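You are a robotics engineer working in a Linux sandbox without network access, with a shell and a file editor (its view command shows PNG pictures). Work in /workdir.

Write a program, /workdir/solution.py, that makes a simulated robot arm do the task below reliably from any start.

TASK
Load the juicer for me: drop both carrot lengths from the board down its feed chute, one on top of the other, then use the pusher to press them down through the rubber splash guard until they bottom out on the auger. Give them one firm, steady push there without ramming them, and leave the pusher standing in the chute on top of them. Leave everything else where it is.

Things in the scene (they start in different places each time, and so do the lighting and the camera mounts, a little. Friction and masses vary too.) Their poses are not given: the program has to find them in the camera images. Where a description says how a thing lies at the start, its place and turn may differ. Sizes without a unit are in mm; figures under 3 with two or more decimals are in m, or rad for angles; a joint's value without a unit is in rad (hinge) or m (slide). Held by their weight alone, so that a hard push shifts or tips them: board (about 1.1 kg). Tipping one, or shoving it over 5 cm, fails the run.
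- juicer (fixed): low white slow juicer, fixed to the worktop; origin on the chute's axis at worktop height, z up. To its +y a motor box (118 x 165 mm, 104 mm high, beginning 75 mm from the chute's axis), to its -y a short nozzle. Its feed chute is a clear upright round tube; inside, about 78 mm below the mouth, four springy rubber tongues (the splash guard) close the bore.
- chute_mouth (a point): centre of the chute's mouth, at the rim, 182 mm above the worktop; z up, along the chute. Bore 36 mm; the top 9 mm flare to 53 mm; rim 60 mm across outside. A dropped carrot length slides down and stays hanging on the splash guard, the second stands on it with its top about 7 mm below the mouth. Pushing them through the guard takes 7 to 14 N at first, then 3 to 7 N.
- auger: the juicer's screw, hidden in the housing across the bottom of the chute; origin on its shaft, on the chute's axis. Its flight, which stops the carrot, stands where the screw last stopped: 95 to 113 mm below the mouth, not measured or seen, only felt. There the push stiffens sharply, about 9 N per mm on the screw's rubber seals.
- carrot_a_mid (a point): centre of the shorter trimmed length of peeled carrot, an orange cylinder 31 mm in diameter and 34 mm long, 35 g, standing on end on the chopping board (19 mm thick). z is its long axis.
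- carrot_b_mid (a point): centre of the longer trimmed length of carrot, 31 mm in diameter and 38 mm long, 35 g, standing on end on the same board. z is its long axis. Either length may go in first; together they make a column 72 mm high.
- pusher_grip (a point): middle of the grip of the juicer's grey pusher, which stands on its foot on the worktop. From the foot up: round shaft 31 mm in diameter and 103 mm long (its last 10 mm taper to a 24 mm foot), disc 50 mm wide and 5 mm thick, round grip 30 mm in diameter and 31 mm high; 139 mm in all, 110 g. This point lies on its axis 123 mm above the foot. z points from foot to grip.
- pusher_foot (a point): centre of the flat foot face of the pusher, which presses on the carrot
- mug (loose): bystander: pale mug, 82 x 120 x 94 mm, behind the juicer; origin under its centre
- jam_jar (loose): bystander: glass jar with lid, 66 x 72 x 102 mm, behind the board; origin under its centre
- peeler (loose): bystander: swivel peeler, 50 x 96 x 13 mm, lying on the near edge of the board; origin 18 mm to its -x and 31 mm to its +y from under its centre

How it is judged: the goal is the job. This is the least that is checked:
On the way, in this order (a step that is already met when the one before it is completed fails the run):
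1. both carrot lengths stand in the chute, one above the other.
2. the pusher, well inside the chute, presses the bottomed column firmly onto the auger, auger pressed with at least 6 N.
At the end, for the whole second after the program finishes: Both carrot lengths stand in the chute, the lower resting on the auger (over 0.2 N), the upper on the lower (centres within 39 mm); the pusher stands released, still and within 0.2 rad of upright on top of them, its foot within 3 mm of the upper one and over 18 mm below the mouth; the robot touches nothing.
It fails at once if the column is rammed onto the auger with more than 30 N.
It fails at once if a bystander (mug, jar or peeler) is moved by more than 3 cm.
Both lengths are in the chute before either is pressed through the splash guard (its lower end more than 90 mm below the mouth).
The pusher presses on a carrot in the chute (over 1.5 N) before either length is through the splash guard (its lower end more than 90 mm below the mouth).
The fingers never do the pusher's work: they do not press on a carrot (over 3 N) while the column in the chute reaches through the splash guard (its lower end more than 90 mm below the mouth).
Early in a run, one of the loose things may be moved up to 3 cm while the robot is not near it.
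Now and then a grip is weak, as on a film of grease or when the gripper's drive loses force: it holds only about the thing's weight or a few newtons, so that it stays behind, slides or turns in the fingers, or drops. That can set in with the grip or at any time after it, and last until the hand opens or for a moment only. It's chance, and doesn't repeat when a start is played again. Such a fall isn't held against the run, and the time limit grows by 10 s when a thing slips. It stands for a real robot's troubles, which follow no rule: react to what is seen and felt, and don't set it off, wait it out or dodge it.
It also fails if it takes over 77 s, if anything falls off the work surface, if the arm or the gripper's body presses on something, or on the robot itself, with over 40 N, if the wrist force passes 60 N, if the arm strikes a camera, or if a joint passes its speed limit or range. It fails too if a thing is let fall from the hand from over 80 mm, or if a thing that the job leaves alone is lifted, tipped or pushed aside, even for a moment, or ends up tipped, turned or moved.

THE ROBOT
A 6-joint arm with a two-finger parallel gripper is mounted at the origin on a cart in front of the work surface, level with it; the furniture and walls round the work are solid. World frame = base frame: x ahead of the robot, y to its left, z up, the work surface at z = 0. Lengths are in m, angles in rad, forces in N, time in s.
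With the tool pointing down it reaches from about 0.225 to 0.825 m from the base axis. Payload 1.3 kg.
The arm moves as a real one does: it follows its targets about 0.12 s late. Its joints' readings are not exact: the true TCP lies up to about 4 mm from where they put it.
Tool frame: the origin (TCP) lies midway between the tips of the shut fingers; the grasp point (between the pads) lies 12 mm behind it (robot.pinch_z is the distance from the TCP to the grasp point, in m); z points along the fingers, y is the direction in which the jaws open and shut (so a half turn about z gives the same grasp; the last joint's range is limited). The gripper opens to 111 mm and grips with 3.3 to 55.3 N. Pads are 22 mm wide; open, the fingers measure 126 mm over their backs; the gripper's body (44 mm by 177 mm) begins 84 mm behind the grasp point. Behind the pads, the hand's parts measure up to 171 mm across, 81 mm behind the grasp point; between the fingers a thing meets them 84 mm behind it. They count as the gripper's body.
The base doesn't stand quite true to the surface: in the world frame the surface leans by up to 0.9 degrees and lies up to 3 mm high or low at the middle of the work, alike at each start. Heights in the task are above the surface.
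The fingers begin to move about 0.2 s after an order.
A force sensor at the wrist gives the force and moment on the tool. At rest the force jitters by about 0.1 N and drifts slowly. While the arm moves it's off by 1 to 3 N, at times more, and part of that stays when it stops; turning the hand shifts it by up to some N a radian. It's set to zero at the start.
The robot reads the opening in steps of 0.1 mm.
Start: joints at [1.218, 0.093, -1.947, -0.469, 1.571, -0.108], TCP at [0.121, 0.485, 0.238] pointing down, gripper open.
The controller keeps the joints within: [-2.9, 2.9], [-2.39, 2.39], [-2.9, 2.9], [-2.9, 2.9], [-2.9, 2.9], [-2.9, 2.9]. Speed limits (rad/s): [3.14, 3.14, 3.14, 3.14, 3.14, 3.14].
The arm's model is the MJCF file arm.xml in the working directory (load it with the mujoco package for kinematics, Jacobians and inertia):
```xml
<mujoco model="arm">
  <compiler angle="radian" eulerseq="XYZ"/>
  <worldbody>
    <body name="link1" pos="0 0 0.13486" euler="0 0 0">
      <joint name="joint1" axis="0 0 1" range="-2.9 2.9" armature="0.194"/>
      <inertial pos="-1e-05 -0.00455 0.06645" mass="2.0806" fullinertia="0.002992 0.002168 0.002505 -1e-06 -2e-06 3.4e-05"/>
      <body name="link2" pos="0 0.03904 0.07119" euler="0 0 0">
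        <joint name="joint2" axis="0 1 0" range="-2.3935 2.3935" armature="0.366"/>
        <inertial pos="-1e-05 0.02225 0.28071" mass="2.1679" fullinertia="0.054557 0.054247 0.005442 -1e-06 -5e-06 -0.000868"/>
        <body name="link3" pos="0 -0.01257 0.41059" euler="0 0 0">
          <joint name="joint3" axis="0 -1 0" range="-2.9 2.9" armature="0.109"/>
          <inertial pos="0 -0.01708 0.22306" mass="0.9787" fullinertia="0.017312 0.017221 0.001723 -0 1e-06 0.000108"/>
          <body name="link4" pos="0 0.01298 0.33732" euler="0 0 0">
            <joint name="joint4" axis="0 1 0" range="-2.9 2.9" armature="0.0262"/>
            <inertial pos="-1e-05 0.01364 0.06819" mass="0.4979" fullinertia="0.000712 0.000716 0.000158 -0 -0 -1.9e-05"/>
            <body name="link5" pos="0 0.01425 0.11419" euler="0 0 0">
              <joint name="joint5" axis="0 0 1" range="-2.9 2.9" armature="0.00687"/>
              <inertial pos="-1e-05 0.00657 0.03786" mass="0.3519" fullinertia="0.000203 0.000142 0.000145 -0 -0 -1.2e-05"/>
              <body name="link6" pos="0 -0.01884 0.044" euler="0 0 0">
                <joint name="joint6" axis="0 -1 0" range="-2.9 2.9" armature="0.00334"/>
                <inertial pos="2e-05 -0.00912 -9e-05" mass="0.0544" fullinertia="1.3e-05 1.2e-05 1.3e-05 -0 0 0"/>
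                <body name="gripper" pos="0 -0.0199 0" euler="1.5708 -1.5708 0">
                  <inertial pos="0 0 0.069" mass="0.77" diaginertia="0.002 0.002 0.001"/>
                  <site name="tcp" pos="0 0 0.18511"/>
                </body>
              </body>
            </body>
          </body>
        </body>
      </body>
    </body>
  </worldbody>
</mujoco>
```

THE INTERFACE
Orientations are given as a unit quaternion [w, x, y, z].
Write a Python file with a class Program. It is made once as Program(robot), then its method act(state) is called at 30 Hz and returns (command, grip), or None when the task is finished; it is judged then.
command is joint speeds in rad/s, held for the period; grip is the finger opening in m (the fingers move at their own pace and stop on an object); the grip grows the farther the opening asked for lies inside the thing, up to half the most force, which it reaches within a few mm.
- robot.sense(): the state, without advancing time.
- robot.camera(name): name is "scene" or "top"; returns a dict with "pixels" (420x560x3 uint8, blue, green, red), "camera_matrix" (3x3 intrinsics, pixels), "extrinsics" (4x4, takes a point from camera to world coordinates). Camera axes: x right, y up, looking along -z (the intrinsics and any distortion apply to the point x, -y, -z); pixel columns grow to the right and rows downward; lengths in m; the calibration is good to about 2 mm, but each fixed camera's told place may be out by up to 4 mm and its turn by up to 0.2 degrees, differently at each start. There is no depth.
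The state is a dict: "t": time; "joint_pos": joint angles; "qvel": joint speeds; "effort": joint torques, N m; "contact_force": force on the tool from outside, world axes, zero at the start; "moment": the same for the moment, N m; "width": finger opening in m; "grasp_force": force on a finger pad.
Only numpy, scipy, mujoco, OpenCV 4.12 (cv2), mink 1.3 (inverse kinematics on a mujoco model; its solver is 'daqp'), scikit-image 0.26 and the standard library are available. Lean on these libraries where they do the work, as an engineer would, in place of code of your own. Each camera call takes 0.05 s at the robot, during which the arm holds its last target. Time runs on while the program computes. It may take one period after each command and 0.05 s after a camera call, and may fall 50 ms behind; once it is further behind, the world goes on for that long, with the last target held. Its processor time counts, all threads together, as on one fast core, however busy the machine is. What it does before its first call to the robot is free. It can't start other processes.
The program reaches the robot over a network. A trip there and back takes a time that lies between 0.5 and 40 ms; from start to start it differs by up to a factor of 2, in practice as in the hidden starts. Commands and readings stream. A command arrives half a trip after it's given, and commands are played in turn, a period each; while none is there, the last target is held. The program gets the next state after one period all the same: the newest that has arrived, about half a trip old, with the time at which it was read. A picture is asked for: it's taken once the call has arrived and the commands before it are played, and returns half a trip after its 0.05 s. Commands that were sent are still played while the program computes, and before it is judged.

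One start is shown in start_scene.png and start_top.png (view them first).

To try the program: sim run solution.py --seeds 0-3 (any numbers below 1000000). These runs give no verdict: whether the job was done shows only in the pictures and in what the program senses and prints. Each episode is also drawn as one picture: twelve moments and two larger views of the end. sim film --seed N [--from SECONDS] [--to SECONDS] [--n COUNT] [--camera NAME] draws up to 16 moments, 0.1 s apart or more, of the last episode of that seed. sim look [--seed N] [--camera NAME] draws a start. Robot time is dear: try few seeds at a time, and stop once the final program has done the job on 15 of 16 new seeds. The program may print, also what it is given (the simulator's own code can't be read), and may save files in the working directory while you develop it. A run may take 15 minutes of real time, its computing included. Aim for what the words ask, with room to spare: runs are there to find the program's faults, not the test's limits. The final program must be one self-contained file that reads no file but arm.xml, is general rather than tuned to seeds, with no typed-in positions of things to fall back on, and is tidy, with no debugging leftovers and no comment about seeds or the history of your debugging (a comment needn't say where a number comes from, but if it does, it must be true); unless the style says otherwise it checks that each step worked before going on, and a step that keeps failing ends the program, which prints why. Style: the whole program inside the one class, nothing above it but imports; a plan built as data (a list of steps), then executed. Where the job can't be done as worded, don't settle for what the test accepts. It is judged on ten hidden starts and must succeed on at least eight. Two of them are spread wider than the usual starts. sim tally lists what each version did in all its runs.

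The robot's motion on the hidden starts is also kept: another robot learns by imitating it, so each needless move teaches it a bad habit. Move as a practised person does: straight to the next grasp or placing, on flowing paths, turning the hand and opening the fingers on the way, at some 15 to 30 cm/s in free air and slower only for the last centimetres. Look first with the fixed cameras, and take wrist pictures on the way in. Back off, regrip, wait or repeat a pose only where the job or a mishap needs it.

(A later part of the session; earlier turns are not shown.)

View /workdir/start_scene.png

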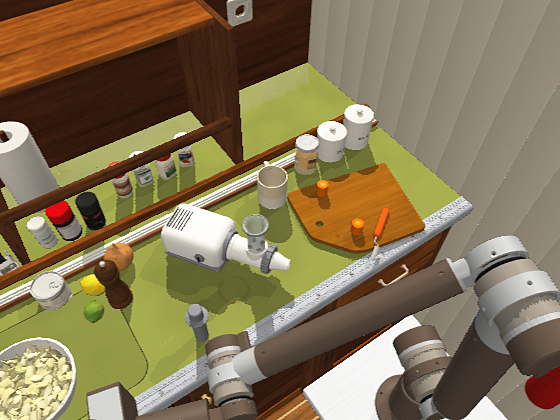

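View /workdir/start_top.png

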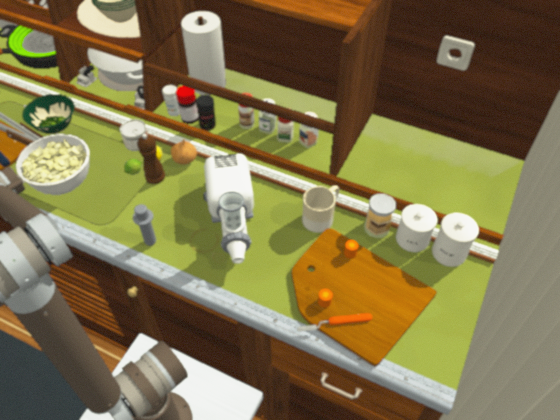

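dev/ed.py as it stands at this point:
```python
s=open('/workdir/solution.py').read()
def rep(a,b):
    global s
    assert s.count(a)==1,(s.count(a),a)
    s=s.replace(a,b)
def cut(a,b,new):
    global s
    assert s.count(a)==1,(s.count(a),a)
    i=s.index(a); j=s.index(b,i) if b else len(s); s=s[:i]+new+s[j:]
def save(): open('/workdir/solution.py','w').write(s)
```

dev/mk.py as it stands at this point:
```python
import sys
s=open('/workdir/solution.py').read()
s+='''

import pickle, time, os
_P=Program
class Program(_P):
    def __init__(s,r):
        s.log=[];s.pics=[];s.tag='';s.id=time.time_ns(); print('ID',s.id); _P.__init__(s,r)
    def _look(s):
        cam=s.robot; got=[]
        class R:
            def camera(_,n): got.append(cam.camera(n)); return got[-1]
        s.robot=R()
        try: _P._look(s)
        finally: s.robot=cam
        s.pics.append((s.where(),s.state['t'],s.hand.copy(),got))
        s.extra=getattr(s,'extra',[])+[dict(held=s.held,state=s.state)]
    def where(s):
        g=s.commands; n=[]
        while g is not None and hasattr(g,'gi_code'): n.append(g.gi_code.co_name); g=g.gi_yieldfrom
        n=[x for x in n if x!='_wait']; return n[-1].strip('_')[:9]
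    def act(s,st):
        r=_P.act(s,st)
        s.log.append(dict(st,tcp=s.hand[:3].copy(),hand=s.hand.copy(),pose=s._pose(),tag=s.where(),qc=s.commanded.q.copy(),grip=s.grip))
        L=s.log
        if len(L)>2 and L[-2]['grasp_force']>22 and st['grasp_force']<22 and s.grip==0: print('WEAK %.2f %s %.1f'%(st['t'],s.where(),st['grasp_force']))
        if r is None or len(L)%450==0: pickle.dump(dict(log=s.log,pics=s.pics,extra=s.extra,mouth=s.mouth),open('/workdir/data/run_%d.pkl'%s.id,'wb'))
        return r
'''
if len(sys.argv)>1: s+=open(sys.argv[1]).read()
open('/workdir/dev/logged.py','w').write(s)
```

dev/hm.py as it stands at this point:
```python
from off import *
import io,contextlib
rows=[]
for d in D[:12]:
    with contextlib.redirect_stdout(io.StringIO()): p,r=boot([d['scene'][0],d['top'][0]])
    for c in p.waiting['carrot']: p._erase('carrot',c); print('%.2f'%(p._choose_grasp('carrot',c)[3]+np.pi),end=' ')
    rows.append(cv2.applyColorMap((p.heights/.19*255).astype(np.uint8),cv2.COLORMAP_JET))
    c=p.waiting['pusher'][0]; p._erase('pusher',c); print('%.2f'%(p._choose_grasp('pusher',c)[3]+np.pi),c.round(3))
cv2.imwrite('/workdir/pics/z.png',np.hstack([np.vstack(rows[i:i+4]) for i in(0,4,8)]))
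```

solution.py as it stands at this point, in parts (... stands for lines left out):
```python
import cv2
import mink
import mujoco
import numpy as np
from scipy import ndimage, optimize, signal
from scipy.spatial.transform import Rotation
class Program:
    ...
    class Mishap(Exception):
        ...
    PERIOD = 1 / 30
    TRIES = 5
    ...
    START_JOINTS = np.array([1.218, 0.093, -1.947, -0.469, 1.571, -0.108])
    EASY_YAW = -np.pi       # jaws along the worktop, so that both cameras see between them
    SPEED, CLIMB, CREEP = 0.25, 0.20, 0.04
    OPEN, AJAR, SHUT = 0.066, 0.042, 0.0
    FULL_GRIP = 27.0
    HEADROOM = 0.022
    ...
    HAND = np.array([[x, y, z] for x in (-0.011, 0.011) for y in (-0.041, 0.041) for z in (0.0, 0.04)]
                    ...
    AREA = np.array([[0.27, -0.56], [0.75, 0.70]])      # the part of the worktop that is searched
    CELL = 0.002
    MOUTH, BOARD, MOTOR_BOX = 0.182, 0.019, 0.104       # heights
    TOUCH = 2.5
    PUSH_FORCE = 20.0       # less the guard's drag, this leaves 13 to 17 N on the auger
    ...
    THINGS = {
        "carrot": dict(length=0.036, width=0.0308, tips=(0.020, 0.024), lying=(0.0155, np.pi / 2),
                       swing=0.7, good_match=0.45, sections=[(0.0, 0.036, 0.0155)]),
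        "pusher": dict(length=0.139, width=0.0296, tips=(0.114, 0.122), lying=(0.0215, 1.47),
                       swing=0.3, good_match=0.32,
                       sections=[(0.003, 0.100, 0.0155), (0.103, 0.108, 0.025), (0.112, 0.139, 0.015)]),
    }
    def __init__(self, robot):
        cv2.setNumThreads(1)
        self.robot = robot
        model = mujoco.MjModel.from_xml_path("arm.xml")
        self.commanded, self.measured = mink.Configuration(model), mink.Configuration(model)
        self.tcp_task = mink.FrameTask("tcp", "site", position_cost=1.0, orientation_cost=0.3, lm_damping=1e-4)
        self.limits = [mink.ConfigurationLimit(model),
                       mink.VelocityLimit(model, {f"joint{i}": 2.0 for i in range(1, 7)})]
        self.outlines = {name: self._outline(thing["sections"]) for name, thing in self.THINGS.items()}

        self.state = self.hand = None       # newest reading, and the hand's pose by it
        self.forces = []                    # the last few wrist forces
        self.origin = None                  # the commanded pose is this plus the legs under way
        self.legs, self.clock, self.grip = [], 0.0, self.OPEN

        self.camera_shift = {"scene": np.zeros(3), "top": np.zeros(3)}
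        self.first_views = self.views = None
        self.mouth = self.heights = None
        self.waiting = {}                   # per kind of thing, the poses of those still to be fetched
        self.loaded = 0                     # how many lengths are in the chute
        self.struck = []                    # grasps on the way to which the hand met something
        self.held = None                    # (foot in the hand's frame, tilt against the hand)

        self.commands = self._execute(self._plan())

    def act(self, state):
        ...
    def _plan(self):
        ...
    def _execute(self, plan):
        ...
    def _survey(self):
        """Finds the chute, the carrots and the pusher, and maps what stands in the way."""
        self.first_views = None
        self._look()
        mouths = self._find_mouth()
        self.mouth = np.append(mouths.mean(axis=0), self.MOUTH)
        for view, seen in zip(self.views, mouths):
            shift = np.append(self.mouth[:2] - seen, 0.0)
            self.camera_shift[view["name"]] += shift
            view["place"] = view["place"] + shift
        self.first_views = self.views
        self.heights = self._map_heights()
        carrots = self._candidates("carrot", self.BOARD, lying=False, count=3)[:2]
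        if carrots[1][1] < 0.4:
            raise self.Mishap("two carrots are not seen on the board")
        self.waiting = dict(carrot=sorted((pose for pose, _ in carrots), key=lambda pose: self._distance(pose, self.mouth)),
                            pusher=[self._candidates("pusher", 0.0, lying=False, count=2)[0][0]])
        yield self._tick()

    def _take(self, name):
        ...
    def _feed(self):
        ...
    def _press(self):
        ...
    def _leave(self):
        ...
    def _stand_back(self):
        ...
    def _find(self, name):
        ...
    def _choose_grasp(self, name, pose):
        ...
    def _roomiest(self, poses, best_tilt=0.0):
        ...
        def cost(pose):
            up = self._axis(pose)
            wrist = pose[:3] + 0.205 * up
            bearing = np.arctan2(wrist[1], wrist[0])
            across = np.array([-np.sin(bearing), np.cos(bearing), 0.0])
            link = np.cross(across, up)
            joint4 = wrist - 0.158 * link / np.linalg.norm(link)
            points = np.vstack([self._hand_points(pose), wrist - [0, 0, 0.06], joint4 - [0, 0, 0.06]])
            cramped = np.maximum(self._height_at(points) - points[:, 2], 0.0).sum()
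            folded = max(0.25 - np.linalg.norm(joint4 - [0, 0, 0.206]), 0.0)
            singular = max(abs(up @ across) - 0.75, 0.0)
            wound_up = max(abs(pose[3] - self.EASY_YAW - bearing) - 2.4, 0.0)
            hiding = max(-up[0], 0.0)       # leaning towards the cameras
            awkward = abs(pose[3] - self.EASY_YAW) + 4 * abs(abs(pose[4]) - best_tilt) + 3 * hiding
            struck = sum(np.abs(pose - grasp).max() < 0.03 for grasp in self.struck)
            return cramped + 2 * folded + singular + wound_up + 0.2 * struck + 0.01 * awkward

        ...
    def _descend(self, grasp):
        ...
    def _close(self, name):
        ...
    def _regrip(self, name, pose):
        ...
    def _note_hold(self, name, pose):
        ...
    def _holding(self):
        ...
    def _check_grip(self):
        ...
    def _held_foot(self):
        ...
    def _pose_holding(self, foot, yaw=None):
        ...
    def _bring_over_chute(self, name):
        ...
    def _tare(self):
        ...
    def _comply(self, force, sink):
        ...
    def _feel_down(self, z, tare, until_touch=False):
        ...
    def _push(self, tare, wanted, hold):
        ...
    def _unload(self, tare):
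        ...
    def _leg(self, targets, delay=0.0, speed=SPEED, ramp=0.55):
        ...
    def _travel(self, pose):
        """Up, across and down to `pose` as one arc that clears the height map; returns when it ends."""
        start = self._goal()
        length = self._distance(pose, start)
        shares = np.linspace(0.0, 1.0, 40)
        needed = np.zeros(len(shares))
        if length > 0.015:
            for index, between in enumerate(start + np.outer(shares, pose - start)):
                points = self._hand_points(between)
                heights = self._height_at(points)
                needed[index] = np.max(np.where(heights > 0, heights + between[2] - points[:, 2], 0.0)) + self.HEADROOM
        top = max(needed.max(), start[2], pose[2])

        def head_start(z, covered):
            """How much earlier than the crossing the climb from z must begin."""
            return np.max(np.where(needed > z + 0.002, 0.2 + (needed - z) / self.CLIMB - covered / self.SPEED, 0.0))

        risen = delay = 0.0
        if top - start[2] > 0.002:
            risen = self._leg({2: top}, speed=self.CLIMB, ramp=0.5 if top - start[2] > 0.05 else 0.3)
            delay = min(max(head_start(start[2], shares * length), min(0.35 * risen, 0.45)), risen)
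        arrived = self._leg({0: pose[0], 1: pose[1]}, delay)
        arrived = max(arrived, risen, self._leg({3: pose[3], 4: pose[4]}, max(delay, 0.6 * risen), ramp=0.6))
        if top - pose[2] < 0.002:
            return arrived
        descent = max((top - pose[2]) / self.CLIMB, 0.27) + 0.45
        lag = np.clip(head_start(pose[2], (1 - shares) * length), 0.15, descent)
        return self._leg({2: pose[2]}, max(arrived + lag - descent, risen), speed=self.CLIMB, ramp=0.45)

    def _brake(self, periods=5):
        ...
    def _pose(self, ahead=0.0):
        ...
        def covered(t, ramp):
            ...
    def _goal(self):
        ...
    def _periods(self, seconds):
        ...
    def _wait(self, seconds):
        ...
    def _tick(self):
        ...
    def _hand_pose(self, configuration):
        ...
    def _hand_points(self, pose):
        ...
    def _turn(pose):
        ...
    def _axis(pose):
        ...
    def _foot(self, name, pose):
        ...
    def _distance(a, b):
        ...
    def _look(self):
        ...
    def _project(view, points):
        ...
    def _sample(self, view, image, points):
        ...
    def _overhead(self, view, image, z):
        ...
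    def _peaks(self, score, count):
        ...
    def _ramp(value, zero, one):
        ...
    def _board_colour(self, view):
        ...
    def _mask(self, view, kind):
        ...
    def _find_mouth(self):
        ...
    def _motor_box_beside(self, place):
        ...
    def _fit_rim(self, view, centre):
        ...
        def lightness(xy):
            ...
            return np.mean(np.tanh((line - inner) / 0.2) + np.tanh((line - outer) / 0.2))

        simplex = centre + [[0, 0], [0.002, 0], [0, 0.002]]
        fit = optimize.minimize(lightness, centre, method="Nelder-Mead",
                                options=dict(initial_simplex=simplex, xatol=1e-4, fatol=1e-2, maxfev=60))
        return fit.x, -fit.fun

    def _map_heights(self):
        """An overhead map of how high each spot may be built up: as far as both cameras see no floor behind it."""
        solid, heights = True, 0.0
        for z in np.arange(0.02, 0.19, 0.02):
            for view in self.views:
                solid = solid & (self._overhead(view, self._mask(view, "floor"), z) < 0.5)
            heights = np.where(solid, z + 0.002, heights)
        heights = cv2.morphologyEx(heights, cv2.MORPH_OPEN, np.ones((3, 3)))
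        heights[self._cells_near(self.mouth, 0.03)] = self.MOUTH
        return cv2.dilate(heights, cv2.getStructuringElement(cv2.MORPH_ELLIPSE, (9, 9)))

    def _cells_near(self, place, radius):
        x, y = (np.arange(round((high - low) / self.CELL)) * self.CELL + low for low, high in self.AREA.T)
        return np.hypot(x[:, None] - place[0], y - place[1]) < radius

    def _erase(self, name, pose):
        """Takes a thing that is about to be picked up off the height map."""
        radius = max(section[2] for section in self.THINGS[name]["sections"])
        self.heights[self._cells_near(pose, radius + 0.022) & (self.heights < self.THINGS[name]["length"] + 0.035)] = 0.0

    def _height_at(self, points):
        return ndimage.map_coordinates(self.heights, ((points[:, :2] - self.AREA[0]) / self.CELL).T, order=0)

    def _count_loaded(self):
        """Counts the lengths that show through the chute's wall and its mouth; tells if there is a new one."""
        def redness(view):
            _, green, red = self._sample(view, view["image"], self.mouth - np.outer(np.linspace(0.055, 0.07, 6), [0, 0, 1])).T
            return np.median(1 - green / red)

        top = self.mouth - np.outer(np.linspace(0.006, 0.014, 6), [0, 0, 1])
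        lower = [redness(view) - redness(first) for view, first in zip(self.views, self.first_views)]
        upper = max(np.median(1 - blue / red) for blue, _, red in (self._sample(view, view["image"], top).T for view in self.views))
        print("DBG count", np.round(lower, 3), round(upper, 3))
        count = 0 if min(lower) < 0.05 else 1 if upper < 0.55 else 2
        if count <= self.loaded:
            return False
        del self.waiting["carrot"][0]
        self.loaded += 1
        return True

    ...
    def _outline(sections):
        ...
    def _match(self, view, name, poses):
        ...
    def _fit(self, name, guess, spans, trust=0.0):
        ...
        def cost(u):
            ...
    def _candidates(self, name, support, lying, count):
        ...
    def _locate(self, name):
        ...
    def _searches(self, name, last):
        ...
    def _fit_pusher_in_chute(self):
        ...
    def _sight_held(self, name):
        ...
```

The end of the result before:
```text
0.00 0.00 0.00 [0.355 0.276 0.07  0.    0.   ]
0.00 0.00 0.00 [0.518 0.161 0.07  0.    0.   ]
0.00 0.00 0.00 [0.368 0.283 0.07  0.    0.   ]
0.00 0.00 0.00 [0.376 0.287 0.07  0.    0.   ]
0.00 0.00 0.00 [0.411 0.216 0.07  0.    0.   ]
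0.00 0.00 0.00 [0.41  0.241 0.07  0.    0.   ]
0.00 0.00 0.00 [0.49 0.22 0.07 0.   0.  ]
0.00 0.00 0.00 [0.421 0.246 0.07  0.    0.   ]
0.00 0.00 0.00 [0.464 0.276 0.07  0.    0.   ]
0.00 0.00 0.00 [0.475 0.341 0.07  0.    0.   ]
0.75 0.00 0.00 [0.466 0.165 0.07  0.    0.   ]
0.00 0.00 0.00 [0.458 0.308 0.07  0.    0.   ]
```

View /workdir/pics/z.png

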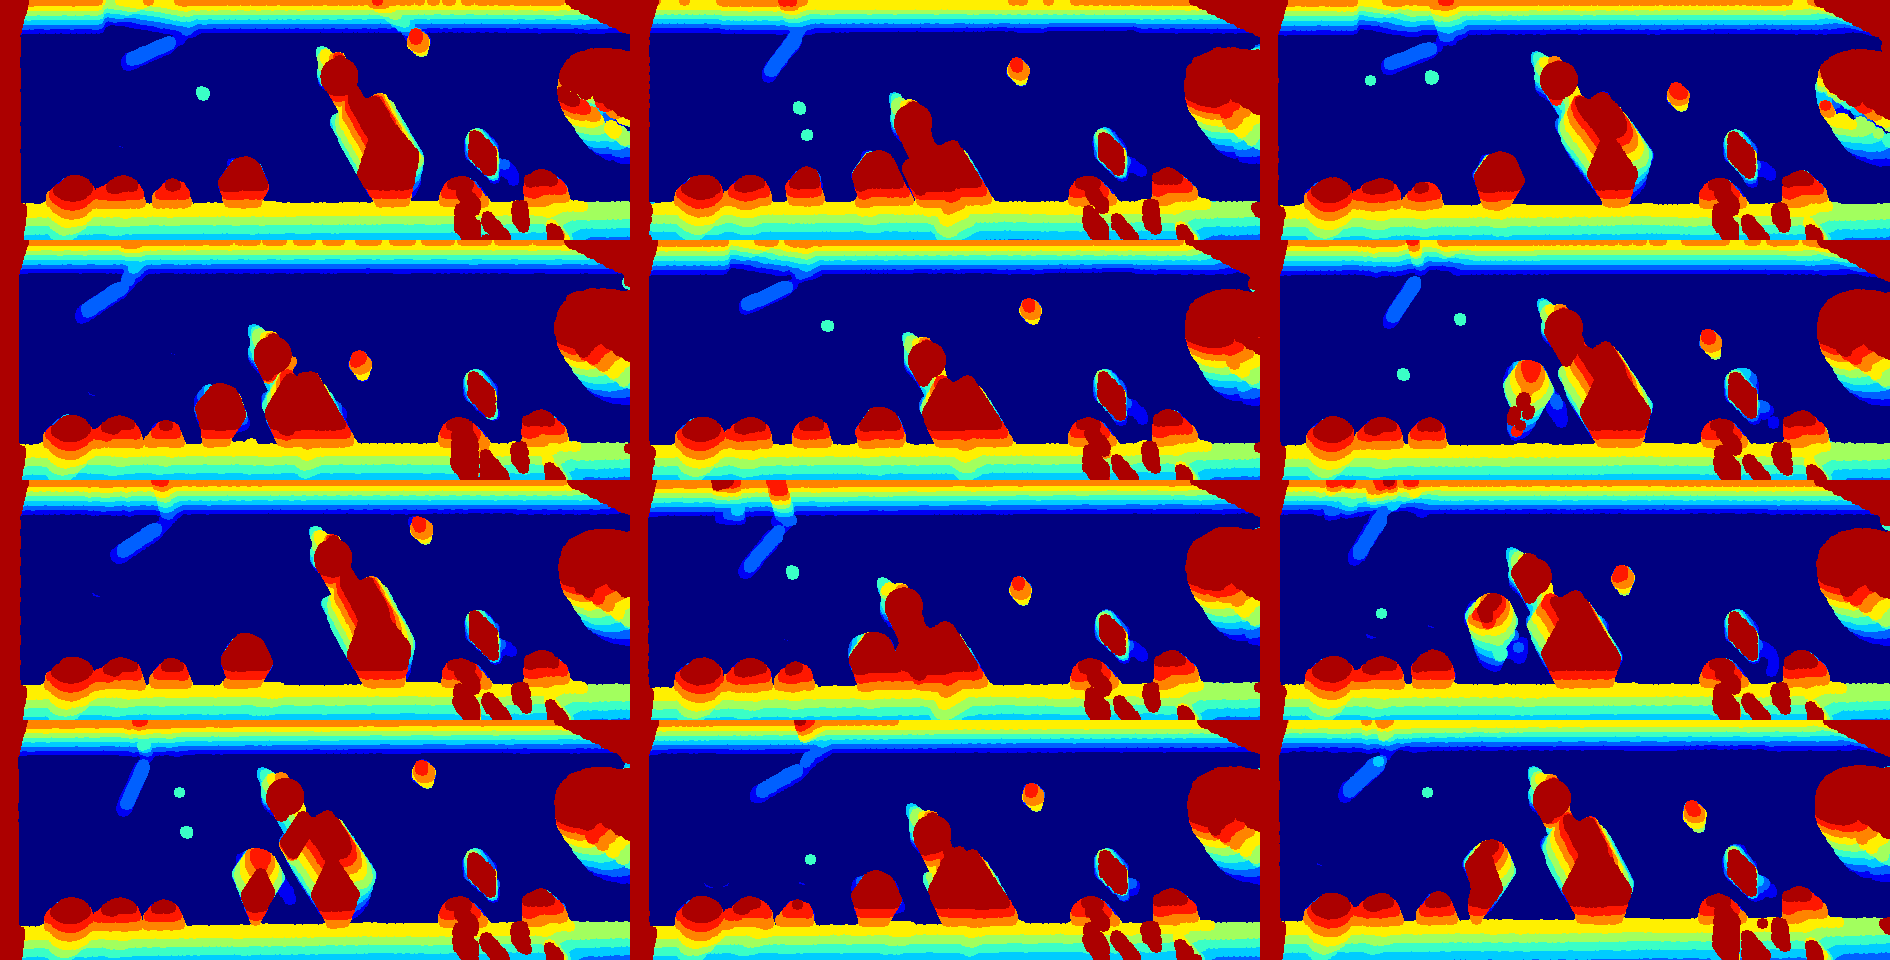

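```bash
cd /workdir/dev; python - <<'E'
from ed import rep,cut,save
cut("    def _map_heights(","    def _cells_near(",'''    def _map_heights(self):
        """Maps how high each spot may be built up: as far as both cameras see no floor behind it.

        That overrates things with clutter behind them, so the spots that are sure to be high
        (walls and the chute) are mapped as well.
        """
        solid, heights = True, 0.0
        for z in [*np.arange(0.02, 0.19, 0.02), 0.26, 0.34, 0.42]:
            for view in self.views:
                solid = solid & (self._overhead(view, self._mask(view, "floor"), z) < 0.5)
            heights = np.where(solid, min(z + 0.002, self.MOUTH), heights)
        heights = cv2.morphologyEx(heights, cv2.MORPH_OPEN, np.ones((3, 3)))
        chute = self._cells_near(self.mouth, 0.03)
        margin = cv2.getStructuringElement(cv2.MORPH_ELLIPSE, (9, 9))
        self.heights = cv2.dilate(np.where(chute, self.MOUTH, heights), margin)
        self.surely_high = cv2.dilate((solid | chute).astype(float), margin)

''')
rep("self.heights = self._map_heights()","self._map_heights()")
rep("self.mouth = self.heights = None","self.mouth = self.heights = self.surely_high = None")
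cut("        self.heights[self._cells_near(pose, radius","    def _count_loaded",'''        own_height = self.heights < min(self.THINGS[name]["length"] + 0.07, self.MOUTH)
        self.heights[self._cells_near(pose, radius + 0.022) & own_height] = 0.0

    def _read_map(self, overhead, points):
        return ndimage.map_coordinates(overhead, ((points[:, :2] - self.AREA[0]) / self.CELL).T, order=0)

''')
rep("cramped = np.maximum(self._height_at(points) - points[:, 2], 0.0).sum()","overlap = np.maximum(self._read_map(self.heights, points) - points[:, 2], 0.0)\n            cramped = overlap @ (1 + 10 * self._read_map(self.surely_high, points))")
rep("heights = self._height_at(points)","heights = self._read_map(self.heights, points)")
save()
E
sed -i 's|rows.append(cv2.applyColorMap((p.heights/.19\*255).astype(np.uint8),cv2.COLORMAP_JET))|im=cv2.applyColorMap((p.heights/.19*255).astype(np.uint8),cv2.COLORMAP_JET); im[p.surely_high>0]=255; rows.append(im)|' hm.py; cd ..; python dev/hm.py | cut -c1-15 | paste -s;  python dev/mk.py dev/inj.py; sim run dev/logged.py --seeds 9-11,13 | grep -v "DBG mouth" | cut -c1-260
```

View /workdir/pics/z.png

```text
0.00 0.00 0.00 	0.00 0.00 0.00 	0.00 0.00 0.00 	0.00 0.00 0.00 	0.00 0.00 0.00 	0.00 0.00 0.00 	0.00 0.00 0.00 	0.00 0.00 0.00 	0.00 0.00 0.00 	0.00 0.00 0.00 	0.75 0.00 0.00 	0.00 0.00 0.00 
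seed 9: ran (49.87 s, 0.68 s of it while the program computed)
  peaks (forces smoothed over 0.04 s; joint_speed as a share of its limit): {'wrist_N': 10.43, 'joint_speed': 0.37}
  printed:
    ID 1799222457740719931
    DBG locate carrot [ 0.4375 -0.1665  0.037   0.      0.    ] [0. 0.] 0.54
    DBG locate carrot [ 0.4371 -0.1664  0.037   0.      0.    ] [-0.4  0. ] 0.53
    DBG held carrot [-0.4  1.  -0.4  0.   0. ] [0.77 0.51] [-2.8  2.7  3.2  0.  21.3] [0.77 0.55]
    DBG count [0.208 0.227] 0.046
    DBG locate carrot [ 0.5499 -0.2803  0.037   0.      0.    ] [1.6 1.3] 0.55
    INJECT carrot 15.35
    15.8 s, feed the second carrot: injected drop
    DBG count [0.21  0.134] 0.069
    DBG locate carrot [ 0.5547 -0.2803  0.037   0.      0.    ] [ 4.9 -0. ] 0.08
    DBG locate carrot [ 0.5673 -0.2744  0.037   0.      0.    ] [17.5  5.9] 0.09
    DBG all [([0.493, -0.286, 0.034, 2.099, 1.571], 0.78), ([0.49, -0.283, 0.037, 0.0, 0.0], 0.47), ([0.419, -0.293, 0.016, 2.58, 1.571], 0.41), ([0.752, 0.556, 0.034, 4.653, 1.571], 0.4), ([0.6, 0.4, 0.12, 4.631, 1.571], 0.34)]
    DBG locate carrot [ 0.4928 -0.2859  0.0345  2.0991  1.5708] [-57.1  -5.6] 0.78
    DBG locate carrot [ 0.4922 -0.2863  0.0345  2.128   1.5708] [-0.5 -0.4] 0.52
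    DBG held carrot [2.6 1.3 0.8 0.  0. ] [0.86 0.1 ] [ -0.4   3.    5.7   0.  -43.6] [0.87 0.14]
    32.0 s, feed the second carrot: it does not go into the chute
    DBG held carrot [-0.1  0.3  0.9  0.   0. ] [0.86 0.14] [ -2.8   2.1   5.2   0.  -54.8] [0.87 0.19]
    37.5 s, feed the second carrot: it does not go into the chute
    DBG held carrot [-0.9  0.4  1.   0.   0. ] [0.87 0.17] [  -2.     1.1    3.4    0.  -148.6] [0.88 0.2 ]
    43.0 s, feed the second carrot: it does not go into the chute
    DBG held carrot [-0.3  0.1  0.5  0.   0. ] [0.88 0.17] [ -1.4   1.    2.    0.  -86.9] [0.89 0.18]
    48.5 s, feed the second carrot: it does not go into the chute
    Giving up: 'feed the second carrot' failed 5 times (it does not go into the chute).
seed 10: ran (60.35 s, 2.35 s of it while the program computed)
  peaks (forces smoothed over 0.04 s; joint_speed as a share of its limit): {'wrist_N': 19.78, 'joint_speed': 0.66}
  printed:
    ID 1799222457247623915
    DBG locate carrot [ 0.5259 -0.2078  0.037   0.      0.    ] [-0.2  0.1] 0.57
    DBG locate carrot [ 0.5261 -0.2072  0.037   0.      0.    ] [0.1 0.6] 0.53
    DBG held carrot [-3.1  0.7 -0.9  0.   0. ] [0.76 0.77] [ -1.9   0.   -3.3   0.  137.9] [0.77 0.8 ]
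    DBG count [0.17 0.17] 0.143
    DBG locate carrot [ 0.5464 -0.3255  0.037   0.      0.    ] [0.6 1.4] 0.57
    INJECT carrot 15.7917
    16.3 s, feed the second carrot: injected drop
    DBG count [0.169 0.102] 0.149
    DBG all [([0.503, -0.313, 0.034, 0.423, 1.571], 0.71), ([0.749, 0.587, 0.034, 1.551, 1.571], 0.48), ([0.412, -0.362, 0.016, 2.52, 1.571], 0.42), ([0.676, 0.518, 0.12, 1.515, 1.571], 0.4), ([0.41, -0.361, 0.018, 0.0, 0.0], 0.35)]
    DBG locate carrot [ 0.5033 -0.3132  0.0345  0.4231  1.5708] [-43.   12.3] 0.71
    DBG locate carrot [ 0.5029 -0.3134  0.0345  0.4576  1.5708] [-0.4 -0.1] 0.55
    DBG held carrot [ 1.8  4.1 -1.9  0.   0. ] [0.68 0.81] [  2.2   3.7  -3.    0.  -40.1] [0.67 0.81]
    DBG count [0.149 0.146] 0.784
    DBG locate pusher [0.4739 0.1444 0.0695 0.     0.    ] [  7.3 -20.2] 0.35
    INJECT pusher 37.1083
    37.6 s, press: injected drop
    DBG count [0.142 0.145] 0.856
    DBG locate pusher [0.4768 0.1386 0.0695 0.     0.    ] [ 2.9 -5.8] 0.19
    DBG in chute [ 0.4499 -0.0262  0.228  -2.4093  0.2318] 0.021637689058829013 [ 0.2  -0.13]
    DBG locate pusher [ 0.4499 -0.0262  0.228  -2.4093  0.2318] [ -23.9 -170.7] 0.2
    DBG all [([0.524, 0.163, 0.022, 0.382, 1.47], 0.69), ([0.524, 0.162, 0.022, 0.382, 1.47], 0.68), ([0.425, -0.019, 0.07, 0.0, 0.0], 0.19), ([0.449, -0.04, 0.07, 0.0, 0.0], 0.09)]
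    DBG locate pusher [0.5238 0.1625 0.0215 0.382  1.47  ] [50.  18.1] 0.69
    DBG locate pusher [0.5238 0.1624 0.0215 0.3855 1.47  ] [-0.  -0.1] 0.52
    DBG held pusher [ 2.4  1.3 -0.5  0.   0. ] [0.46 0.63] [ 3.8  2.1 -3.8  0.  -3.8] [0.48 0.63]
    DBG in chute [ 0.46   -0.0147  0.2153  2.7702  0.0297] 0.03620084972131038 [0.35 0.38]
    Done: the carrots are on the auger and the pusher stands on them.
seed 11: ran (43.23 s, 0.69 s of it while the program computed)
  peaks (forces smoothed over 0.04 s; joint_speed as a share of its limit): {'wrist_N': 2.58, 'joint_speed': 0.59}
  printed:
    ID 1799222457231772736
    DBG locate carrot [ 0.4241 -0.2324  0.037   0.      0.    ] [ 0.  -0.1] 0.55
    DBG locate carrot [ 0.424  -0.2323  0.037   0.      0.    ] [-0.   0.1] 0.56
    INJECT carrot 8.4583
    9.0 s, feed the first carrot: injected drop
    DBG count [0.002 0.121] 0.27
    DBG all [([0.494, -0.23, 0.034, 6.279, 1.571], 0.71), ([0.756, 0.603, 0.016, 1.54, 1.571], 0.49), ([0.757, 0.313, 0.016, 4.73, 1.571], 0.45), ([0.743, 0.125, 0.034, 1.556, 1.571], 0.41), ([0.671, 0.486, 0.12, 1.502, 1.571], 0.38)]
    DBG locate carrot [ 0.4937 -0.2301  0.0345  6.2794  1.5708] [69.6  2.2] 0.71
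    DBG locate carrot [ 0.494  -0.2301  0.0345  6.3124  1.5708] [0.4 0.1] 0.51
    DBG held carrot [ 2.1 -1.6 -1.1  0.   0. ] [0.42 0.16] [  5.3   3.    4.6   0.  281.1] [0.53 0.1 ]
    25.4 s, feed the first carrot: it does not go into the chute
    DBG held carrot [9.  3.9 1.1 0.  0. ] [0.46 0.05] [  2.9   3.7   7.6   0.  333.1] [0.52 0.09]
    30.9 s, feed the first carrot: it does not go into the chute
    DBG held carrot [-11.5  -2.8  -0.8   0.    0. ] [ 0.47 -0.05] [ -9.2  -4.9  -4.7   0.  114.6] [ 0.54 -0.08]
    36.4 s, feed the first carrot: it does not go into the chute
    DBG held carrot [ 3.7 -0.2  0.4  0.   0. ] [0.43 0.1 ] [  5.5   3.    7.1   0.  273.2] [0.55 0.1 ]
    41.9 s, feed the first carrot: it does not go into the chute
    Giving up: 'feed the first carrot' failed 5 times (it does not go into the chute).
seed 13: stopped at 43.68 s: the force at the wrist passed 60 N (43.68 s, 2.59 s of it while the program computed)
  peaks (forces smoothed over 0.04 s; joint_speed as a share of its limit): {'wrist_N': 60.77, 'joint_speed': 0.66}
  printed:
    ID 1799222458745876582
    DBG locate carrot [ 0.4091 -0.1619  0.037   0.      0.    ] [0. 0.] 0.57
    DBG locate carrot [ 0.4084 -0.1619  0.037   0.      0.    ] [-0.7  0. ] 0.54
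    INJECT carrot 8.625
    9.1 s, feed the first carrot: injected drop
    DBG count [0.007 0.076] 0.139
    DBG locate carrot [ 0.4135 -0.1576  0.037   0.      0.    ] [5.1 4.4] 0.01
    DBG all [([0.487, -0.217, 0.037, 0.0, 0.0], 0.76), ([0.497, -0.151, 0.034, 0.714, 1.571], 0.72), ([0.442, -0.168, 0.122, 0.0, 0.0], 0.5), ([0.489, -0.221, 0.034, 5.433, 1.571], 0.46), ([0.497, -0.153, 0.037, 0.0, 0.0], 0.46)]
    DBG locate carrot [ 0.497  -0.1512  0.0345  0.7138  1.5708] [88.6 10.7] 0.72
    DBG locate carrot [ 0.4972 -0.151   0.0345  0.7005  1.5708] [0.1 0.2] 0.52
    DBG held carrot [ 0.5  2.6 -0.5  0.   0. ] [0.59 0.72] [  0.7   3.    1.2   0.  -90.9] [0.48 0.81]
    DBG count [0.237 0.218] 0.142
    DBG locate carrot [ 0.4878 -0.2165  0.037   0.      0.    ] [0.5 0.8] 0.52
    DBG held carrot [-3.6  0.6  1.9  0.   0. ] [0.84 0.41] [-5.7  1.6  5.2  0.   9.7] [0.84 0.45]
    DBG count [0.198 0.153] 0.827
    DBG locate pusher [0.4723 0.2579 0.0695 0.     0.    ] [ -7.6 -27. ] 0.37
    INJECT pusher 37.4417
    37.9 s, press: injected drop
    DBG count [0.2   0.148] 0.834
    DBG locate pusher [0.469  0.2589 0.0695 0.     0.    ] [-3.3  1. ] -0.04
    DBG in chute [0.4255 0.1026 0.2242 1.3531 0.0858] 0.027028168435318134 [ 0.19 -0.13]
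    DBG locate pusher [0.4255 0.1026 0.2242 1.3531 0.0858] [ -46.8 -155.3] 0.19
    DBG all [([0.508, 0.351, 0.022, 0.129, 1.47], 0.71), ([0.488, 0.348, 0.022, 3.272, 1.47], 0.39), ([0.388, 0.094, 0.07, 0.0, 0.0], 0.16), ([0.292, -0.237, 0.07, 0.0, 0.0], 0.16)]
    DBG locate pusher [0.5084 0.3509 0.0215 0.1295 1.47  ] [36. 93.] 0.71
    DBG locate pusher [0.5082 0.3508 0.0215 0.1315 1.47  ] [-0.2 -0.1] 0.52
seed 9 drawn, picture: /workdir/pics/film_30_9.png
seed 10 drawn, picture: /workdir/pics/film_30_10.png
seed 11 drawn, picture: /workdir/pics/film_30_11.png
seed 13 drawn, picture: /workdir/pics/film_30_13.png
4 run
```

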